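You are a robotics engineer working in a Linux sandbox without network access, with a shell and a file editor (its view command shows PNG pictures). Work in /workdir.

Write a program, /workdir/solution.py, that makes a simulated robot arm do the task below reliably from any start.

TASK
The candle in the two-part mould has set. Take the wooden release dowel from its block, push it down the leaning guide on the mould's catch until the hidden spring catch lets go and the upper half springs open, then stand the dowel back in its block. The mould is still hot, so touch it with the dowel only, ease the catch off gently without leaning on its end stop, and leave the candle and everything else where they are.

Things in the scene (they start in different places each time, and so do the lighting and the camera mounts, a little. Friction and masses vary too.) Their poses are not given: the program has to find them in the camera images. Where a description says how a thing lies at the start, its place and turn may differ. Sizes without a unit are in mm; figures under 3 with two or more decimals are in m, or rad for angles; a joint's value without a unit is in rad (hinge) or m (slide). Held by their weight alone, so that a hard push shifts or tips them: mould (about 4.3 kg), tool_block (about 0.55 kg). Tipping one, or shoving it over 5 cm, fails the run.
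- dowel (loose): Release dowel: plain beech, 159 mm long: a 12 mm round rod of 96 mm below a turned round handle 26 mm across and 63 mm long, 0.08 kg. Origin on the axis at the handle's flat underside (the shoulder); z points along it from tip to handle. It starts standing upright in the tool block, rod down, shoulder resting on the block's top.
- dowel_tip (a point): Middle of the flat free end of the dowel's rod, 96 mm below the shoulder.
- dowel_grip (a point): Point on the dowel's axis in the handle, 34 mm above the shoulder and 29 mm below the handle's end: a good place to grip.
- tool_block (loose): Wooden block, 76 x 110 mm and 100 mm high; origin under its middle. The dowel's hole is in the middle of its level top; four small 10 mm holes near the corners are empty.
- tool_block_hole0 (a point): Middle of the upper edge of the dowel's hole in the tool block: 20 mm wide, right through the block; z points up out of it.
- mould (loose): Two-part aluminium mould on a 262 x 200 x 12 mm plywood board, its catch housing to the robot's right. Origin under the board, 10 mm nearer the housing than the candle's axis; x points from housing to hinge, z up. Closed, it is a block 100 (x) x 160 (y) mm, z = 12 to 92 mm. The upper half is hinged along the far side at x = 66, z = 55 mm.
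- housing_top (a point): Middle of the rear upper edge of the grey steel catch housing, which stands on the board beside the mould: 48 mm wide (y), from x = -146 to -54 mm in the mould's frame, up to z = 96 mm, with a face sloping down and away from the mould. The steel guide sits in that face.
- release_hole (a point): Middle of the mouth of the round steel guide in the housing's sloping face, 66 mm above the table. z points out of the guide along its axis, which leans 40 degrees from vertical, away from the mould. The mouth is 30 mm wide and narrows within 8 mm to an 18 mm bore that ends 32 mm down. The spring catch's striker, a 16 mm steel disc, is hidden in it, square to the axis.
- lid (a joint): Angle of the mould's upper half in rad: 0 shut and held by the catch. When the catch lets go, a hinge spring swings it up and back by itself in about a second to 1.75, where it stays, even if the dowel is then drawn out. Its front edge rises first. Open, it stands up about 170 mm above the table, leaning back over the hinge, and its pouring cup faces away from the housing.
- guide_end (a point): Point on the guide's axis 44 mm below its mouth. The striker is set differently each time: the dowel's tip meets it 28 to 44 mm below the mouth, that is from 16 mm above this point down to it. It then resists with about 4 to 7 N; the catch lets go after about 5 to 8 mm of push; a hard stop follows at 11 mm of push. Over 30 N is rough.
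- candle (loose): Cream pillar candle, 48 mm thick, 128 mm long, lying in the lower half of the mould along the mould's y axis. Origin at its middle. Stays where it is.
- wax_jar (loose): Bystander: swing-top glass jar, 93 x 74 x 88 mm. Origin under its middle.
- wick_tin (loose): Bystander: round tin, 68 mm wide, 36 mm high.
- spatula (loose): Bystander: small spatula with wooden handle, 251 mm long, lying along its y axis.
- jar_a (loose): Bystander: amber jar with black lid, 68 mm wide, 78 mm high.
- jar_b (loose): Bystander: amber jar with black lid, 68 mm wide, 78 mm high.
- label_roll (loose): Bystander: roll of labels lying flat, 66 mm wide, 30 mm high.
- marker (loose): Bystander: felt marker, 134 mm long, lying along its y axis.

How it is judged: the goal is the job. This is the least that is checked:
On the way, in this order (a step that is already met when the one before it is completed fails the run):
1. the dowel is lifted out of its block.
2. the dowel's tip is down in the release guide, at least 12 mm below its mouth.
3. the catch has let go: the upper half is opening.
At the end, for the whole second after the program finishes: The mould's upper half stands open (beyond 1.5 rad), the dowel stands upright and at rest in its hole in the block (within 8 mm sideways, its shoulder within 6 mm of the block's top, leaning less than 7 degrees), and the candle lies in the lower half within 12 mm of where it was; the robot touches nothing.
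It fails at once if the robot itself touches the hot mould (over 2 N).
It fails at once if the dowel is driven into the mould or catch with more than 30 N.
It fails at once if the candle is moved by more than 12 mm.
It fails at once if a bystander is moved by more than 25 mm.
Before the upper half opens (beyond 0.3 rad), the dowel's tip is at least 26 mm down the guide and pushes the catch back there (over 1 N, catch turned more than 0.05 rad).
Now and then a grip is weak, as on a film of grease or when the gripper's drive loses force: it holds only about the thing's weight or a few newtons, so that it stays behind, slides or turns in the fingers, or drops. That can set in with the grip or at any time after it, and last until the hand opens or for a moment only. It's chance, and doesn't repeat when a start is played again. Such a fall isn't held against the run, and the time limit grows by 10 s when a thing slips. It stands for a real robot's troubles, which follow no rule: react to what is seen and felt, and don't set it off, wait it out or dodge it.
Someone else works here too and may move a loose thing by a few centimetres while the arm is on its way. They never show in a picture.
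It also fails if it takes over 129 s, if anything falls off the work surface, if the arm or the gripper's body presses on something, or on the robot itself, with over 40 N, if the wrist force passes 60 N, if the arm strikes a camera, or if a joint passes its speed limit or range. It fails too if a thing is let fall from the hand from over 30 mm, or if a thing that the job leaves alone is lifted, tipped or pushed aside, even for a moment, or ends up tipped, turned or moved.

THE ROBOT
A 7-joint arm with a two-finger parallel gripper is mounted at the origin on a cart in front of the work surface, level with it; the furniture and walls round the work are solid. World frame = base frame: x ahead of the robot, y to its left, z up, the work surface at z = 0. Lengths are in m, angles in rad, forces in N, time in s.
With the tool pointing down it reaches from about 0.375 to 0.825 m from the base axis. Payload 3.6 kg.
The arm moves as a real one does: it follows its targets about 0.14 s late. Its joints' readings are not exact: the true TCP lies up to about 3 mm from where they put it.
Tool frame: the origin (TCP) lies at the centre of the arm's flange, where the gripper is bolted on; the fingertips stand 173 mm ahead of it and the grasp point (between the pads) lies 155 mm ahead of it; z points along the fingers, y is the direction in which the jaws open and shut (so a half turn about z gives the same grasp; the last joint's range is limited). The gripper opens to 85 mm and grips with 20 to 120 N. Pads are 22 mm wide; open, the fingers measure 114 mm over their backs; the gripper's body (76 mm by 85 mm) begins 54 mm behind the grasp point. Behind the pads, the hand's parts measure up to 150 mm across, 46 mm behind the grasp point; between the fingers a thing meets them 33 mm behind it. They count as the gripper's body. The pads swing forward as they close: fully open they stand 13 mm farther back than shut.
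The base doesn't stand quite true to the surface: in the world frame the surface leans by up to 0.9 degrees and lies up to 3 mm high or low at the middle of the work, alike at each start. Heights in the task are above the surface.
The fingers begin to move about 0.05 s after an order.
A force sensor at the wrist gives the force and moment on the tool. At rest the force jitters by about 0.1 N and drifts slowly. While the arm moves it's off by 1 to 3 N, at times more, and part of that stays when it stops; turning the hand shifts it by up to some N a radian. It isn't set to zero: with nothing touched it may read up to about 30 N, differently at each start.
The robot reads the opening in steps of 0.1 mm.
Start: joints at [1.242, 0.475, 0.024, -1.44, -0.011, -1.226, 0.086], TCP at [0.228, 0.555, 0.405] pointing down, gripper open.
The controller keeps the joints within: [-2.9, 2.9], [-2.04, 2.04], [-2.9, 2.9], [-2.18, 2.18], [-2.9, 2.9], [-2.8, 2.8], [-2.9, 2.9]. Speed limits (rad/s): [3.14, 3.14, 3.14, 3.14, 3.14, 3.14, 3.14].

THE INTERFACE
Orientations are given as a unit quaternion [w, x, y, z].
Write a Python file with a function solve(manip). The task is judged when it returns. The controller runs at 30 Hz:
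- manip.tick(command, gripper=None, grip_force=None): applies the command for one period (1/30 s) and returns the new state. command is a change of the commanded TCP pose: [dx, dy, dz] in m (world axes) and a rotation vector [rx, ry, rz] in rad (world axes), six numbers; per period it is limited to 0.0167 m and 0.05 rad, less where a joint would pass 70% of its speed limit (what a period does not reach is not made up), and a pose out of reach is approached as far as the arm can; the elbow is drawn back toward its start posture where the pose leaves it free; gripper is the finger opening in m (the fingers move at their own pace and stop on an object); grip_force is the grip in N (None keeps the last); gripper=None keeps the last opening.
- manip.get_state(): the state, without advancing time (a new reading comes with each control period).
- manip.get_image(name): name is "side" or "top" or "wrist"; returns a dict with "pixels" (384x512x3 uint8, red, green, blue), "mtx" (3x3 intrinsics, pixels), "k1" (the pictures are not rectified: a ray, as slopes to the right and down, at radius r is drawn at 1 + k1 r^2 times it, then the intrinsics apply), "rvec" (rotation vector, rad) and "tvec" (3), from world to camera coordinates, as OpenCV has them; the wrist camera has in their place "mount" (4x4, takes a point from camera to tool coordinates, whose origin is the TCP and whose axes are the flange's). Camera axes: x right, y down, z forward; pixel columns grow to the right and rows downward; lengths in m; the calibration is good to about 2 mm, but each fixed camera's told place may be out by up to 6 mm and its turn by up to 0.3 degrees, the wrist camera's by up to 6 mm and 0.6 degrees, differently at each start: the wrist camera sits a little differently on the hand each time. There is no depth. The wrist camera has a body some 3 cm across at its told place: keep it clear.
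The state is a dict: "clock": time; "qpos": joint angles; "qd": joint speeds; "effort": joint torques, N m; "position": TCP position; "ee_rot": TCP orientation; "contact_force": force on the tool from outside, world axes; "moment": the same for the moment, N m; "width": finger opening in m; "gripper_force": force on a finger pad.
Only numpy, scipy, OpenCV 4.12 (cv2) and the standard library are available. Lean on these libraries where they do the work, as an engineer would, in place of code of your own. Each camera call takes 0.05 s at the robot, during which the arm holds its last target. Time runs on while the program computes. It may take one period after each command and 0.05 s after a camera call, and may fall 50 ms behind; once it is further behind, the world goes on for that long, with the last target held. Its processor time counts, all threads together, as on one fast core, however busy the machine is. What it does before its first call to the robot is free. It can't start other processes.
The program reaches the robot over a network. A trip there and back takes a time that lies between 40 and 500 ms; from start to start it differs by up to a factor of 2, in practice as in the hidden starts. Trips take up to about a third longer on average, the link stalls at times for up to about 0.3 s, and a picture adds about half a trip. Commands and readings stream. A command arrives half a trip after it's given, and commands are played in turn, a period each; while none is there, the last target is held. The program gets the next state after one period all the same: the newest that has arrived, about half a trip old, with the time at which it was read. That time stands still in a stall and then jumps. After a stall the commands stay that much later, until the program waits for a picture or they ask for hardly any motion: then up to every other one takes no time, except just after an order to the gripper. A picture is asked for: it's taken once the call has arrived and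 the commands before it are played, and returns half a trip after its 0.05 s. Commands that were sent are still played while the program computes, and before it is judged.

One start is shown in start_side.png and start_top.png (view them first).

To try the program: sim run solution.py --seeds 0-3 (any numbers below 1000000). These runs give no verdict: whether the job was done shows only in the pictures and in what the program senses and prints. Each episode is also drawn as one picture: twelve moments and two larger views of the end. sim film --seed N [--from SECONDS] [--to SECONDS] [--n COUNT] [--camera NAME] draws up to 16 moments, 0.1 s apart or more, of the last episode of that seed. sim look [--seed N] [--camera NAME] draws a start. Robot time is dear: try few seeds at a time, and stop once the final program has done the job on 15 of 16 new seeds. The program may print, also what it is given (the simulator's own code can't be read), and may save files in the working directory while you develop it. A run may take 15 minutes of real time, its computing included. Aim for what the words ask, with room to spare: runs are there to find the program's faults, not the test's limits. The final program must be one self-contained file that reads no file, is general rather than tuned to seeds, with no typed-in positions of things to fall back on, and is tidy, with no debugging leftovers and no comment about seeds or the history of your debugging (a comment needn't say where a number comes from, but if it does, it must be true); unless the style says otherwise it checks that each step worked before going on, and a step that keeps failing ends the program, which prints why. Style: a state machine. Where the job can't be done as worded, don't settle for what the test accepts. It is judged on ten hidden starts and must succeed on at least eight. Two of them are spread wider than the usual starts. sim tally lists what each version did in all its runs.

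View /workdir/start_side.png

View /workdir/start_top.png

```bash
cd /workdir; ls -la; sim --help; sim run --help; sim look --help; sim film --help; nproc; python3 -V
```

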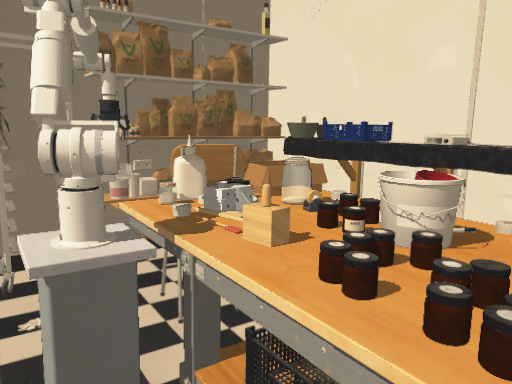

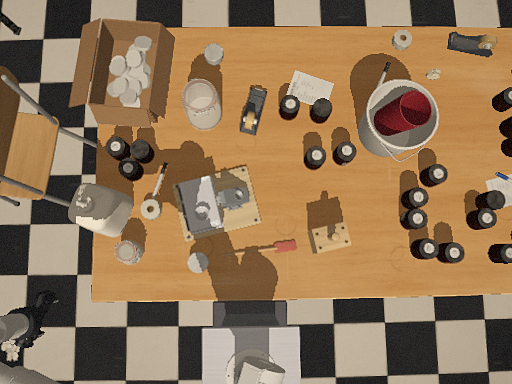

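```text
total 608
drwxr-xr-x  3 agent agent   4096 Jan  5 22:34 .
drwxr-xr-x 23 root  root    4096 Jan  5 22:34 ..
drwxr-xr-x  2 agent agent   4096 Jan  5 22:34 pics
-rw-r--r--  1 agent agent 261265 Jan  1  1970 start_side.png
-rw-r--r--  1 agent agent 348082 Jan  1  1970 start_top.png
usage: sim [-h] {run,look,film,tally} ...

positional arguments:
  {run,look,film,tally}

options:
  -h, --help            show this help message and exit
usage: sim run [-h] [--seeds SEEDS] [--film] program

positional arguments:
  program

options:
  -h, --help     show this help message and exit
  --seeds SEEDS
  --film
usage: sim look [-h] [--seed SEED] [--camera CAMERA]

options:
  -h, --help       show this help message and exit
  --seed SEED
  --camera CAMERA
usage: sim film [-h] [--seed SEED] [--from START] [--to STOP] [--n N]
                [--camera CAMERA]

options:
  -h, --help       show this help message and exit
  --seed SEED
  --from START
  --to STOP
  --n N
  --camera CAMERA
4
Python 3.13.15
```

```bash
cd /workdir; for s in 0 1 2 3 4 5 6 7; do sim look --seed $s --camera top; done; sim look --seed 0 --camera wrist; sim look --seed 0; ls pics; python3 -c "import cv2,scipy,numpy;print(cv2.__version__,scipy.__version__)"; python3 -c "import matplotlib"
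```

```text
picture: /workdir/pics/look_1.png
picture: /workdir/pics/look_2.png
picture: /workdir/pics/look_3.png
picture: /workdir/pics/look_4.png
picture: /workdir/pics/look_5.png
picture: /workdir/pics/look_6.png
picture: /workdir/pics/look_7.png
picture: /workdir/pics/look_8.png
picture: /workdir/pics/look_9.png
picture: /workdir/pics/look_10.png
look_1.png
look_10.png
look_2.png
look_3.png
look_4.png
look_5.png
look_6.png
look_7.png
look_8.png
look_9.png
4.12.0 1.16.1
Traceback (most recent call last):
  File "<string>", line 1, in <module>
    import matplotlib
ModuleNotFoundError: No module named 'matplotlib'
```

```bash
cd /workdir; python3 -c "
import cv2,numpy as np
I=[cv2.imread(f'pics/look_{i}.png') for i in range(1,11)]
print([i.shape for i in I])
I=[cv2.resize(i,(512,384)) for i in I[:9]]
cv2.imwrite('m.png',np.vstack([np.hstack(I[k:k+3]) for k in (0,3,6)]))"
```

View /workdir/m.png

```text
[(384, 512, 3), (384, 512, 3), (384, 512, 3), (384, 512, 3), (384, 512, 3), (384, 512, 3), (384, 512, 3), (384, 512, 3), (384, 512, 3), (384, 512, 3)]
```

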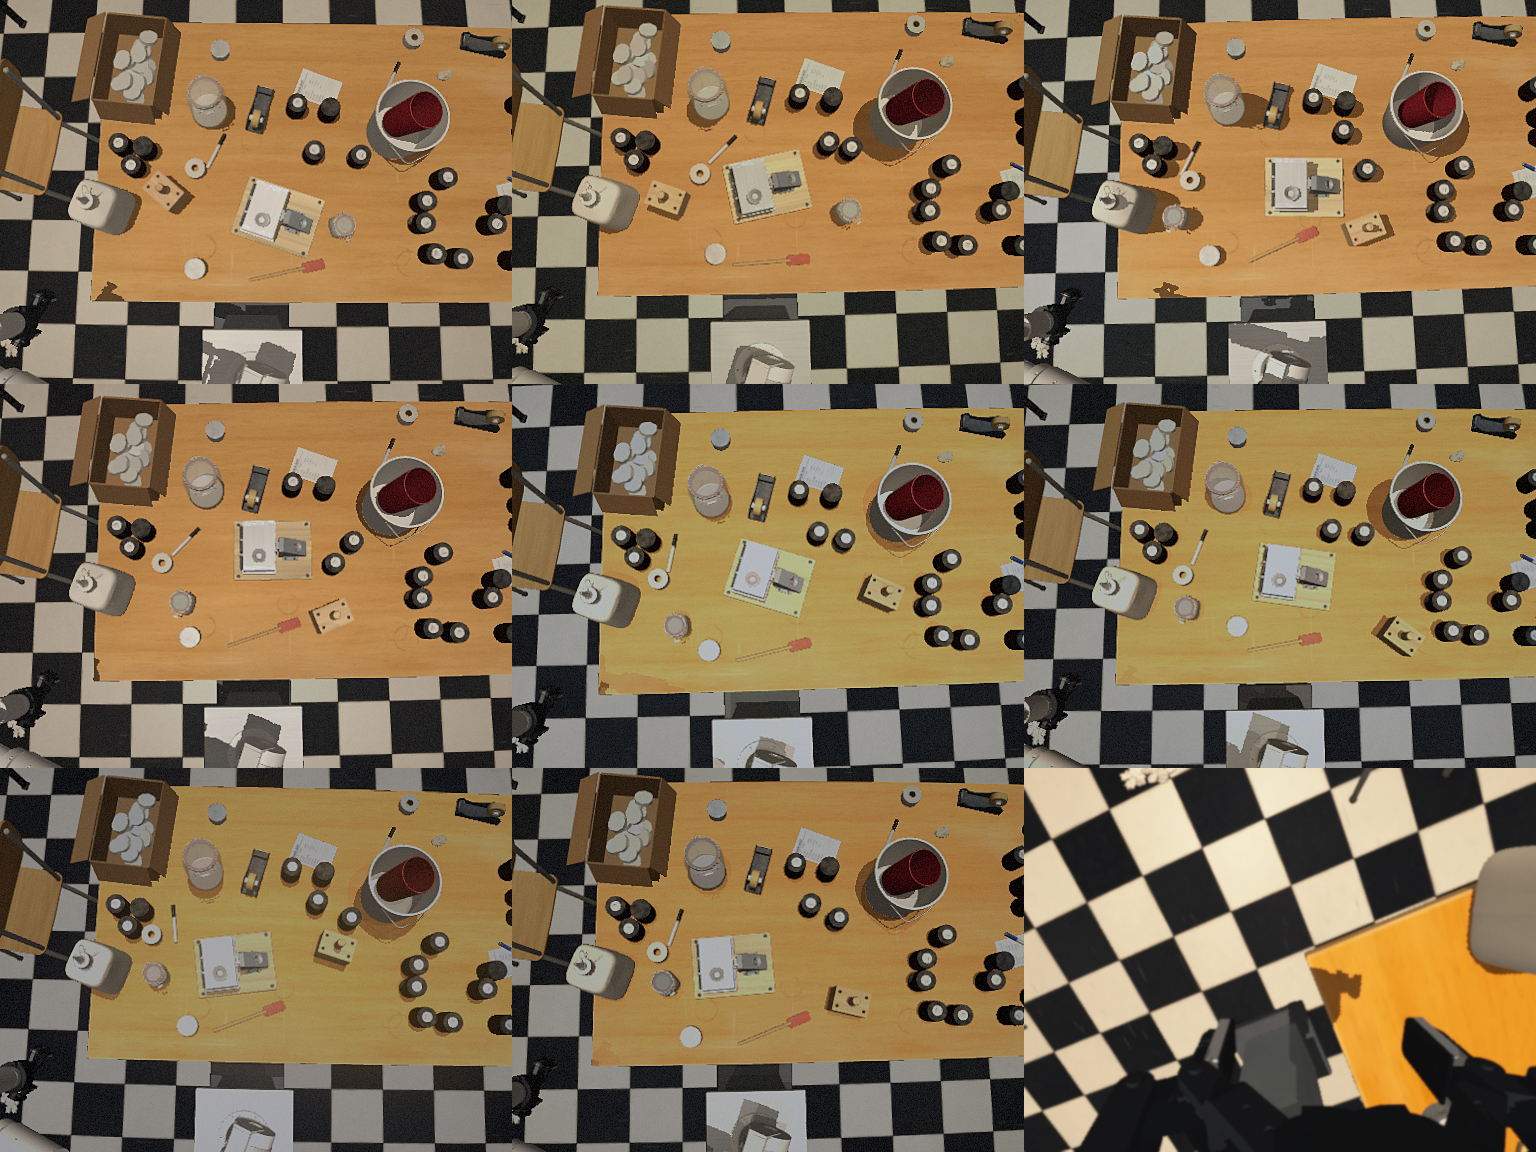

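```bash
cd /workdir; mkdir -p d; cat > p0.py <<'E'
import numpy as np, pickle, time, os
np.set_printoptions(precision=4,suppress=True)
def solve(m):
    s=m.get_state(); print(s)
    o={}
    for n in ('top','side','wrist'):
        o[n]=m.get_image(n); print(n,{k:v for k,v in o[n].items() if k!='pixels'}, m.get_state()['clock'])
    for i in range(5): print(m.tick([0]*6)['clock'])
    pickle.dump((s,o),open('d/p0_%d.pkl'%time.time_ns(),'wb'))
E
time sim run p0.py --seeds 0; ls d pics
```

```text
seed 0: ran (3.78 s)
  peaks (forces smoothed over 0.04 s; joint_speed as a share of its limit): {'wrist_N': 0.01, 'joint_speed': 0.0}
  printed:
    {'clock': 0.0, 'qpos': array([ 1.2404,  0.4755,  0.0265, -1.4404, -0.0082, -1.2275,  0.0855]), 'qd': array([-0.0008, -0.0008, -0.001 ,  0.0007,  0.0006,  0.0017,  0.0003]), 'effort': array([ -0.2533, -47.6647,  -2.1819,  19.0965,  -1.2185,   0.1606,
             0.0216]), 'position': array([0.227 , 0.5552, 0.4043]), 'ee_rot': array([-0.0012,  0.8305,  0.5571, -0.002 ]), 'contact_force': array([  6.0871,  11.7998, -19.7712]), 'moment': array([ 0.281 , -0.3606, -0.1298]), 'gripper_force': 0.0, 'width': 0.085455}
    top {'mtx': array([[425.4745,   0.    , 250.9178],
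           [  0.    , 425.4745, 193.0831],
           [  0.    ,   0.    ,   1.    ]]), 'k1': -0.04965753545126775, 'rvec': array([ 2.1588, -2.1505,  0.1719]), 'tvec': array([0.0052, 0.589 , 1.3358])} 0.5083
    side {'mtx': array([[410.2874,   0.    , 255.346 ],
           [  0.    , 410.2874, 192.5548],
           [  0.    ,   0.    ,   1.    ]]), 'k1': 0.03186258646735046, 'rvec': array([ 1.6643, -0.5304,  0.4273]), 'tvec': array([-0.4745,  0.1611,  1.1206])} 1.2417
    wrist {'mtx': array([[281.6418,   0.    , 249.8546],
           [  0.    , 281.6418, 197.2389],
           [  0.    ,   0.    ,   1.    ]]), 'k1': -0.030081872463137024, 'mount': array([[-0.0003, -0.962 , -0.273 ,  0.0698],
           [ 1.    , -0.0002, -0.0006, -0.0202],
           [ 0.0005, -0.273 ,  0.962 ,  0.0303],
           [ 0.    ,  0.    ,  0.    ,  1.    ]])} 1.8583
    1.9083
    1.9583
    1.9917
    2.025
    2.0583
seed 0 drawn, picture: /workdir/pics/film_1_0.png
1 run
d:
p0_1799188512737067518.pkl

pics:
film_1_0.png
look_1.png
look_10.png
look_2.png
look_3.png
look_4.png
look_5.png
look_6.png
look_7.png
look_8.png
look_9.png

real	0m12.240s
user	0m0.022s
sys	0m0.007s
```

```bash
cd /workdir; cat > lib0.py <<'E'
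import numpy as np, cv2
from scipy.spatial.transform import Rotation as Rot
def proj(im,P):
    c=P@Rot.from_rotvec(im['rvec']).as_matrix().T+im['tvec']; n=c[...,:2]/c[...,2:]
    n=n*(1+im['k1']*(n**2).sum(-1,keepdims=True)); K=im['mtx']
    return n*K[0,0]+K[:2,2]
E
python3 -c "
from lib0 import *
import pickle,glob
s,o=pickle.load(open(glob.glob('d/p0*')[0],'rb'))
for n in ('top','side'):
  im=o[n];print(-Rot.from_rotvec(im['rvec']).as_matrix().T@im['tvec'])
im=o['top']
X,Y=np.meshgrid(np.arange(1.0,.2,-.001),np.arange(.6,-.6,-.001),indexing='ij')
uv=proj(im,np.stack([X,Y,X*0+.09],-1)).astype('f4')
a=cv2.remap(im['pixels'][...,::-1],uv,None,cv2.INTER_CUBIC)
cv2.imwrite('m.png',a)"
```

View /workdir/m.png

```text
[0.39249007 0.02937324 1.40585426]
[-0.21629941 -1.16356911  0.32581288]
```

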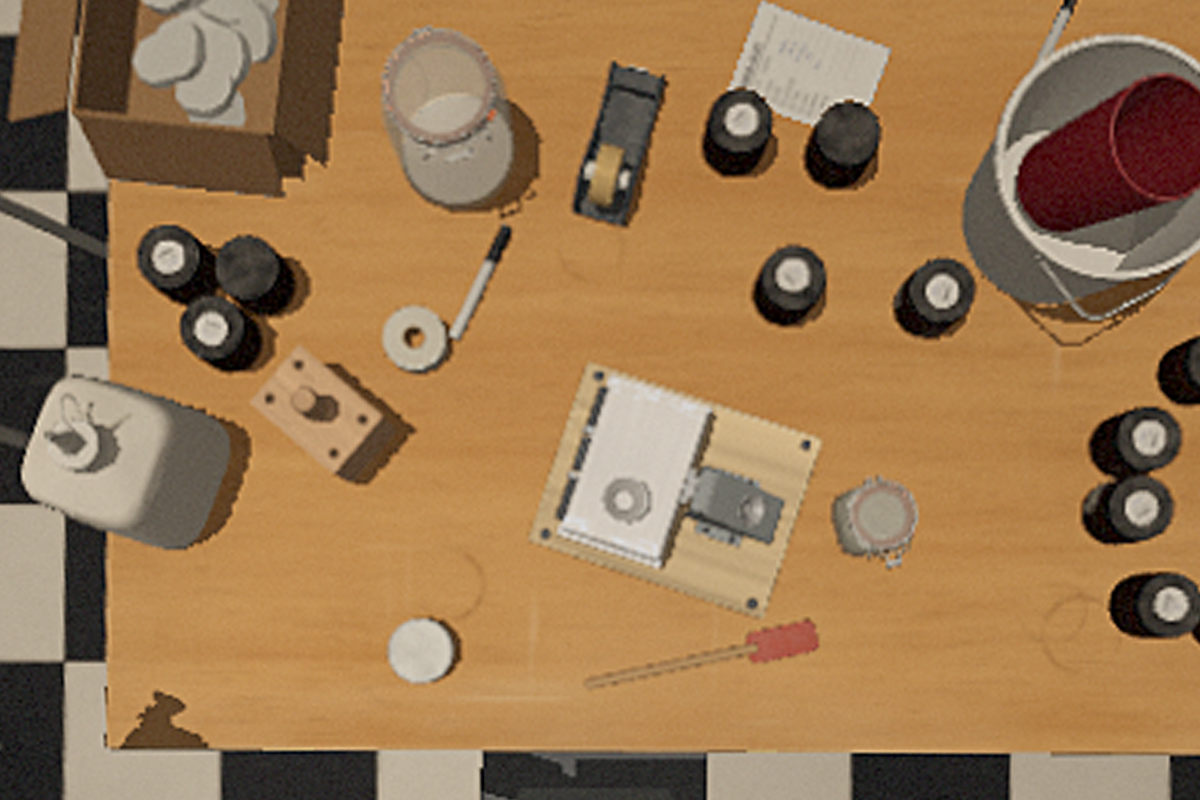

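```bash
cd /workdir; cat > p1.py <<'E'
import numpy as np, pickle, time, os
from scipy.spatial.transform import Rotation as Rot
np.set_printoptions(precision=4,suppress=True)
def frame(z,x):
    z=np.array(z,float);z/=np.linalg.norm(z);x=np.array(x,float);x-=z*(x@z);x/=np.linalg.norm(x)
    return Rot.from_matrix(np.c_[x,np.cross(z,x),z])
def solve(m):
    s=m.get_state(); C=[s['position'].copy(),Rot.from_quat(s['ee_rot'],scalar_first=True)]
    log=[];ims=[]
    def tick(c,**k):
        s=m.tick(c,**k);log.append((C[0].copy(),C[1].as_quat(),s));return s
    def go(p,R,v=.25):
        p=np.array(p);dp=p-C[0];dr=(R*C[1].inv()).as_rotvec()
        n=int(30*max(.4,1.5*np.linalg.norm(dp)/v,1.5*np.linalg.norm(dr)/.9))
        t=np.linspace(0,1,n+1)
        for d in np.diff(3*t*t-2*t**3):
            C[0]=C[0]+dp*d;C[1]=Rot.from_rotvec(dr*d)*C[1];tick(np.r_[dp*d,dr*d])
        for i in range(30): s=tick([0]*6)
        print(s['clock'],(s['position']-p)*1e3,(Rot.from_quat(s['ee_rot'],scalar_first=True)*R.inv()).as_rotvec(),s['qpos'],s['contact_force'],s['moment'])
    def snap(n='wrist'):
        im=m.get_image(n);ims.append((n,im,m.get_state()))
    D=frame([0,0,-1],[1,0,0])
    snap('top')
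    go([.42,.2,.5],D)
    go([.52,-.08,.45],D);snap()
    go([.50,-.14,.34],D);snap()
    ex=np.array([np.cos(1.248),np.sin(1.248),0]);a=-ex*np.sin(.698)+[0,0,np.cos(.698)]
    h=np.array([.492,-.152,.066])
    go(h+a*.33,frame(-a,[1,0,0]));snap()
    go(h+a*.24,frame(-a,[1,0,0]));snap()
    go(h+a*.24,frame(-a,ex));snap()
    go([.5,-.1,.45],D)
    go([.60,.284,.42],D);snap()
    go([.592,.284,.36],D);snap()
    go([.592,.284,.36],frame([0,0,-1],[0,1,0]));snap();snap('top');snap('side')
    pickle.dump((log,ims),open('d/p1.pkl','wb'))
E
sim run p1.py --seeds 0; python3 -c "
import pickle,cv2,numpy as np
log,ims=pickle.load(open('d/p1.pkl','rb'))
I=[i[1]['pixels'][...,::-1] for i in ims[1:]]
I=I[:8]+I[9:]
cv2.imwrite('m.png',np.vstack([np.hstack(I[k:k+3]) for k in (0,3,6)]))"
```

View /workdir/m.png

```text
seed 0: ran (36.35 s)
  peaks (forces smoothed over 0.04 s; joint_speed as a share of its limit): {'wrist_N': 3.39, 'joint_speed': 0.47}
  printed:
    3.9833 [1.5072 0.1947 1.5978] [-0.0026 -0.0044 -0.0006] [ 0.7608  0.2078 -0.2641 -1.5862  0.0507 -1.3523  0.4923] [  9.3901   8.4335 -19.7325] [ 0.1136 -0.2571 -0.0612]
    6.7917 [ 2.6224  0.0519 -0.5219] [-0.0047 -0.0023  0.0003] [ 0.0887  0.3518 -0.2092 -1.531   0.0705 -1.2638 -0.129 ] [  9.5404   8.5065 -20.0438] [ 0.1111 -0.2617 -0.0611]
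    9.1917 [ 0.9783 -0.0009  0.5157] [-0.0036 -0.002  -0.0005] [-0.0726  0.4209 -0.1505 -1.7267  0.0694 -0.9966 -0.2468] [  9.3234   8.055  -19.6739] [ 0.1065 -0.2568 -0.0613]
    12.2417 [1.7871 0.4447 0.803 ] [-0.003  -0.0021 -0.0005] [-0.8512  0.5581  0.1135 -1.5469  0.576  -1.3933 -0.8822] [  9.6023   8.3444 -18.635 ] [-0.7381  0.1215 -0.1791]
    14.5667 [-0.0398 -1.7956  0.7171] [-0.0044 -0.0012 -0.0066] [-0.8161  0.5995  0.1815 -1.6863  0.6005 -1.1835 -0.8994] [  9.542    7.7305 -18.2151] [-0.7517  0.1308 -0.1847]
    18.45 [ 0.4764 -0.0071 -0.0945] [ 0.0014 -0.0022 -0.0032] [-0.9576  0.5866  0.3899 -1.7296  0.5093 -1.1291 -2.1349] [  5.2968  10.9848 -16.8916] [-0.5588 -0.0129 -0.1533]
    22.55 [ 0.4207 -0.7977  1.1394] [-0.0034 -0.0033 -0.0031] [-0.0889  0.2775 -0.025  -1.6123  0.0041 -1.2482 -0.1106] [  9.5377   8.5358 -20.0323] [ 0.1205 -0.2722 -0.0638]
    25.8667 [ 1.3035 -0.6335  0.5978] [-0.0052 -0.0033 -0.0011] [ 0.436   0.5806  0.1309 -1.2207 -0.0798 -1.3448  0.565 ] [  9.6142   8.2207 -19.6048] [ 0.1076 -0.2701 -0.0617]
    28.175 [ 1.2092 -0.1902  0.9399] [-0.0038 -0.003  -0.0012] [ 0.4644  0.6091  0.0884 -1.3302 -0.0592 -1.2041  0.5598] [  9.4965   8.4343 -19.7017] [ 0.1129 -0.2594 -0.0612]
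    32.575 [ 0.5846 -0.7851 -0.4346] [ 0.0005 -0.0026 -0.0004] [ 0.3562  0.5863  0.2614 -1.3754 -0.1553 -1.1973 -0.9378] [  4.3698  11.8162 -19.6744] [ 0.3539 -0.327  -0.1187]
seed 0 drawn, picture: /workdir/pics/film_2_0.png
1 run
```

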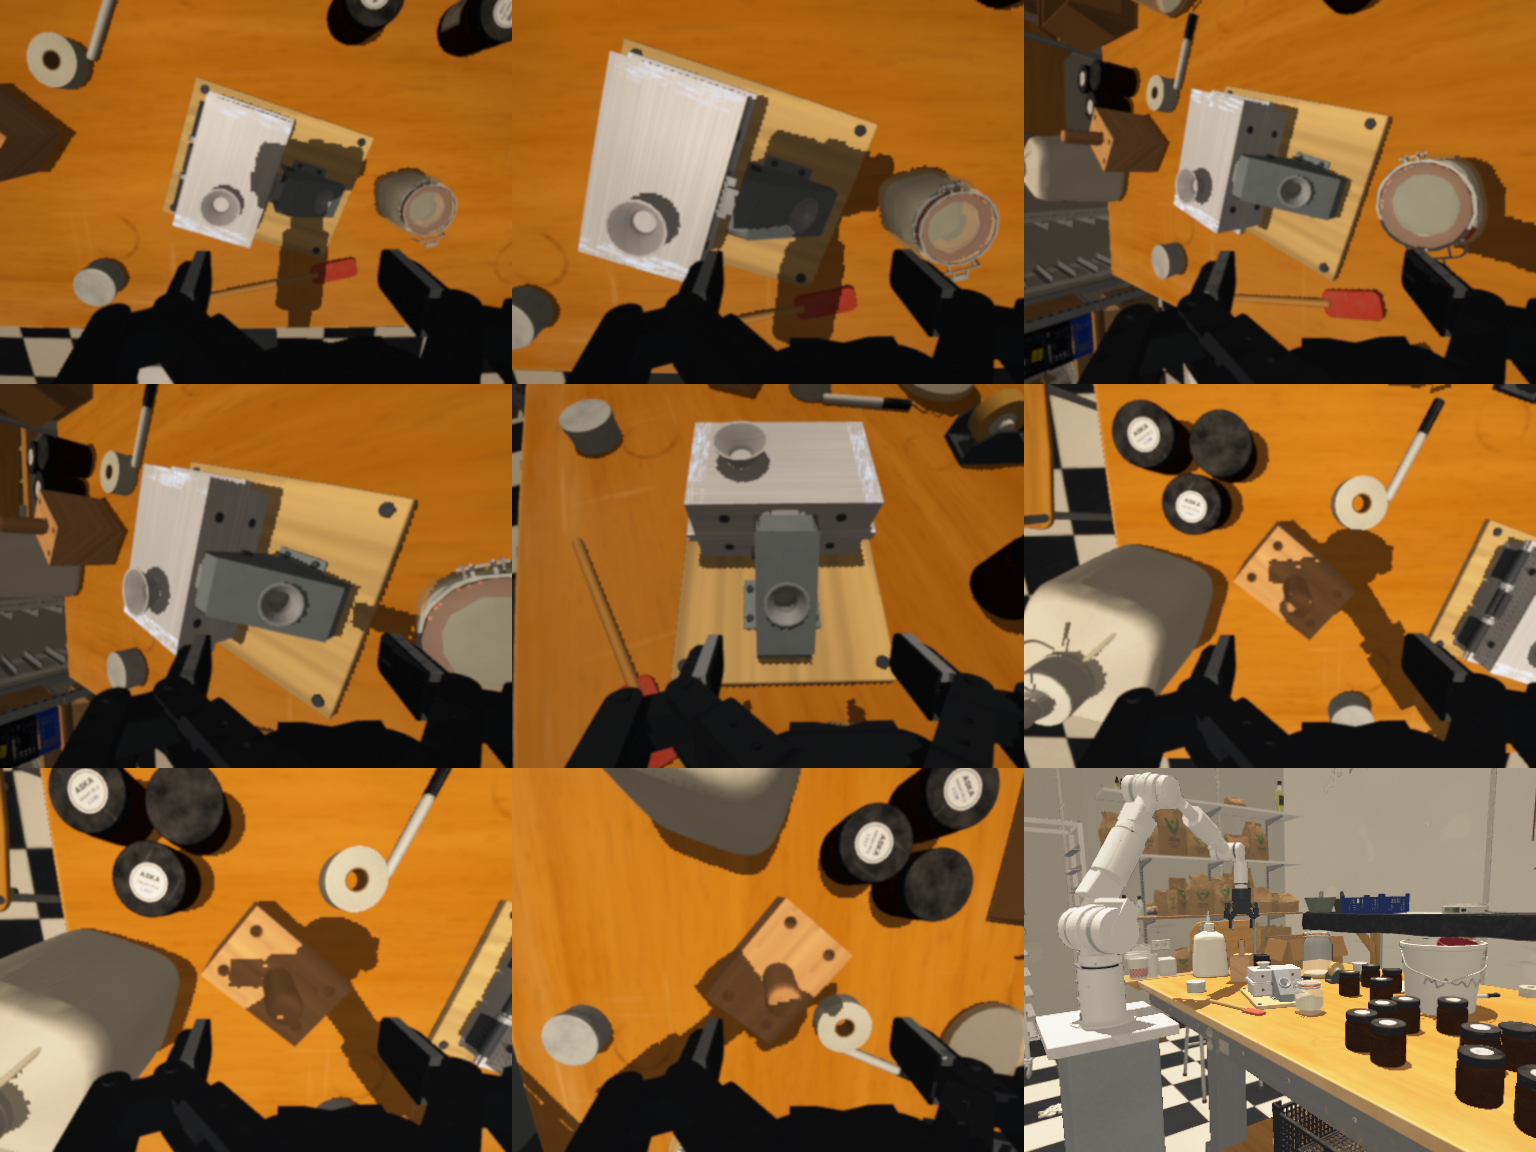

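```bash
cd /workdir; python3 -c "
import pickle,cv2,numpy as np
log,ims=pickle.load(open('d/p1.pkl','rb'))
def c(i,x,y):
    a=ims[i][1]['pixels'][y:y+192,x:x+256,::-1]; a=(255*(a/255.)**.6).astype('u1')
    return cv2.resize(a,None,fx=3,fy=3,interpolation=cv2.INTER_CUBIC)
cv2.imwrite('m.png',np.vstack([np.hstack([c(4,170,90),c(5,150,100)]),np.hstack([c(7,150,110),c(8,140,110)])]))
from scipy.spatial.transform import Rotation as Rot
for p,q,s in log[150:330:3]: print(s['clock'],(p*1e3).round(1),(s['position']*1e3).round(2),s['contact_force'].round(1))
"
```

View /workdir/m.png

```text
5.5583 [515.4 -67.1 452.3] [474.33  44.67 473.06] [  9.8   8.6 -18.8]
5.6583 [518.4 -75.6 450.8] [482.49  21.19 469.02] [ 10.    8.9 -19.5]
5.75 [519.9 -79.7 450.1] [489.6   -0.69 465.46] [  9.8   7.8 -19.4]
5.8167 [520. -80. 450.] [494.31 -15.61 463.05] [  9.7   7.8 -19.5]
5.9583 [520. -80. 450.] [503.25 -42.74 458.52] [ 10.2   8.4 -19.5]
6.0583 [520. -80. 450.] [508.58 -58.2  455.75] [ 10.1   8.3 -19.9]
6.15 [520. -80. 450.] [512.55 -69.5  453.73] [  9.3   8.  -19.5]
6.2417 [520. -80. 450.] [516.21 -76.76 452.25] [  9.1   8.  -19.9]
6.3167 [520. -80. 450.] [518.47 -79.81 451.31] [  9.2   7.7 -19.6]
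6.45 [520. -80. 450.] [520.47 -80.49 450.55] [  9.4   8.6 -19.8]
6.5583 [520. -80. 450.] [521.24 -80.24 450.2 ] [  9.2   8.1 -19.9]
6.6583 [520. -80. 450.] [521.91 -80.03 449.87] [  9.6   8.6 -19.6]
6.7583 [520. -80. 450.] [522.45 -79.96 449.55] [  9.4   8.5 -19.6]
7.5417 [519.5 -81.4 447.4] [520.99 -80.26 450.42] [  9.7   9.  -19.8]
7.675 [517.4 -87.9 435.5] [520.97 -80.25 450.4 ] [  9.5   8.5 -19.8]
7.7583 [514.  -98.  416.9] [520.96 -80.25 450.4 ] [  9.6   8.7 -20. ]
7.875 [ 510. -110.  395.] [520.96 -80.24 450.39] [  9.6   8.7 -20.2]
7.9667 [ 506.  -122.   373.1] [520.95 -80.25 450.39] [  9.6   8.5 -19.9]
8.075 [ 502.6 -132.1  354.5] [520.46 -81.04 448.57] [  9.9   9.3 -19.4]
8.175 [ 500.5 -138.6  342.6] [518.65 -84.06 441.61] [  9.    9.1 -18.4]
8.2583 [ 500. -140.  340.] [516.68 -89.21 429.5 ] [ 10.6   8.9 -19.3]
8.3667 [ 500. -140.  340.] [ 512.87 -101.6   411.1 ] [  9.    7.4 -19.6]
8.475 [ 500. -140.  340.] [ 509.1  -114.05  391.18] [  8.8   8.5 -19.1]
8.575 [ 500. -140.  340.] [ 505.45 -124.81  371.4 ] [  9.8   8.2 -21.1]
8.6667 [ 500. -140.  340.] [ 502.26 -133.75  356.4 ] [  9.4   7.3 -21.2]
8.7667 [ 500. -140.  340.] [ 500.5  -138.93  346.49] [ 10.1   8.  -20.8]
8.875 [ 500. -140.  340.] [ 500.49 -140.2   342.76] [  9.4   8.2 -20.4]
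8.975 [ 500. -140.  340.] [ 500.72 -140.08  341.58] [  9.5   7.9 -19.6]
9.0667 [ 500. -140.  340.] [ 500.85 -139.93  341.04] [  9.3   8.2 -19.9]
9.1167 [ 500. -140.  340.] [ 500.91 -139.97  340.83] [  9.3   8.1 -19.9]
9.9583 [ 499.9 -140.4  340. ] [ 501.07 -140.28  339.93] [  9.5   8.1 -19.6]
10.075 [ 497.9 -146.   339.4] [ 501.03 -140.26  340.18] [  9.2   8.3 -19.5]
10.175 [ 493.9 -157.3  338.3] [ 501.01 -140.25  340.3 ] [  9.6   8.3 -19.6]
10.2417 [ 488.2 -173.3  336.7] [ 501.   -140.25  340.33] [  9.5   8.2 -19.5]
10.375 [ 481.3 -192.9  334.7] [ 500.99 -140.25  340.37] [  9.6   8.3 -19.5]
10.45 [ 473.5 -215.   332.5] [ 501.   -140.35  340.39] [  9.5   8.6 -19.9]
10.575 [ 465.2 -238.6  330.2] [ 500.45 -141.8   340.15] [  9.3   8.2 -19.4]
10.6667 [ 456.7 -262.5  327.8] [ 498.99 -146.04  339.25] [ 10.6   8.8 -19. ]
10.7417 [ 448.5 -285.7  325.5] [ 495.55 -155.63  338.05] [ 10.2   8.1 -19.2]
10.8667 [ 441.  -307.1  323.4] [ 487.12 -175.66  335.12] [  8.5   7.8 -19.9]
10.975 [ 434.4 -325.6  321.6] [ 480.37 -194.81  334.99] [  9.8   8.4 -18.9]
11.0667 [ 429.3 -340.2  320.1] [ 473.54 -214.56  333.75] [ 10.1   8.5 -19.9]
11.1417 [ 425.9 -349.7  319.2] [ 467.5  -231.95  332.13] [  8.5   8.4 -18.9]
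11.275 [ 424.7 -353.1  318.8] [ 456.33 -263.94  329.02] [  8.9   8.6 -18.5]
11.375 [ 424.7 -353.1  318.8] [ 446.7  -289.28  326.69] [  9.8   7.8 -18.9]
11.4417 [ 424.7 -353.1  318.8] [ 439.84 -305.55  325.27] [  9.1   6.9 -20.2]
11.575 [ 424.7 -353.1  318.8] [ 431.37 -329.41  322.77] [  9.6   7.8 -18.5]
11.6667 [ 424.7 -353.1  318.8] [ 426.92 -341.8   321.44] [  9.4   7.  -18.1]
11.7583 [ 424.7 -353.1  318.8] [ 423.35 -350.62  320.62] [  8.9   6.6 -18.2]
11.875 [ 424.7 -353.1  318.8] [ 423.65 -353.54  320.09] [  9.3   7.5 -18.8]
11.9667 [ 424.7 -353.1  318.8] [ 424.77 -353.32  319.84] [  9.6   7.9 -18.8]
12.075 [ 424.7 -353.1  318.8] [ 426.69 -351.96  319.67] [  9.5   7.7 -18.9]
12.1583 [ 424.7 -353.1  318.8] [ 427.06 -351.8   319.67] [  9.7   8.3 -18.6]
12.2417 [ 424.7 -353.1  318.8] [ 426.51 -352.69  319.63] [  9.6   8.3 -18.6]
13.1333 [ 426.4 -348.1  312.5] [ 425.79 -353.45  318.9 ] [  9.5   8.1 -18.1]
13.225 [ 430.5 -335.8  297. ] [ 425.76 -353.41  319.05] [  9.5   7.7 -18.4]
13.3 [ 435.6 -320.6  277.9] [ 425.74 -353.4   319.13] [  9.6   7.7 -18.8]
13.3833 [ 440.2 -306.8  260.6] [ 425.73 -353.39  319.17] [  9.7   8.  -18.6]
13.5333 [ 442.9 -298.9  250.6] [ 425.7  -353.32  318.97] [  9.7   8.2 -18.3]
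13.6167 [ 443.1 -298.3  249.9] [ 425.34 -352.74  317.59] [  9.5   8.  -18.4]
```

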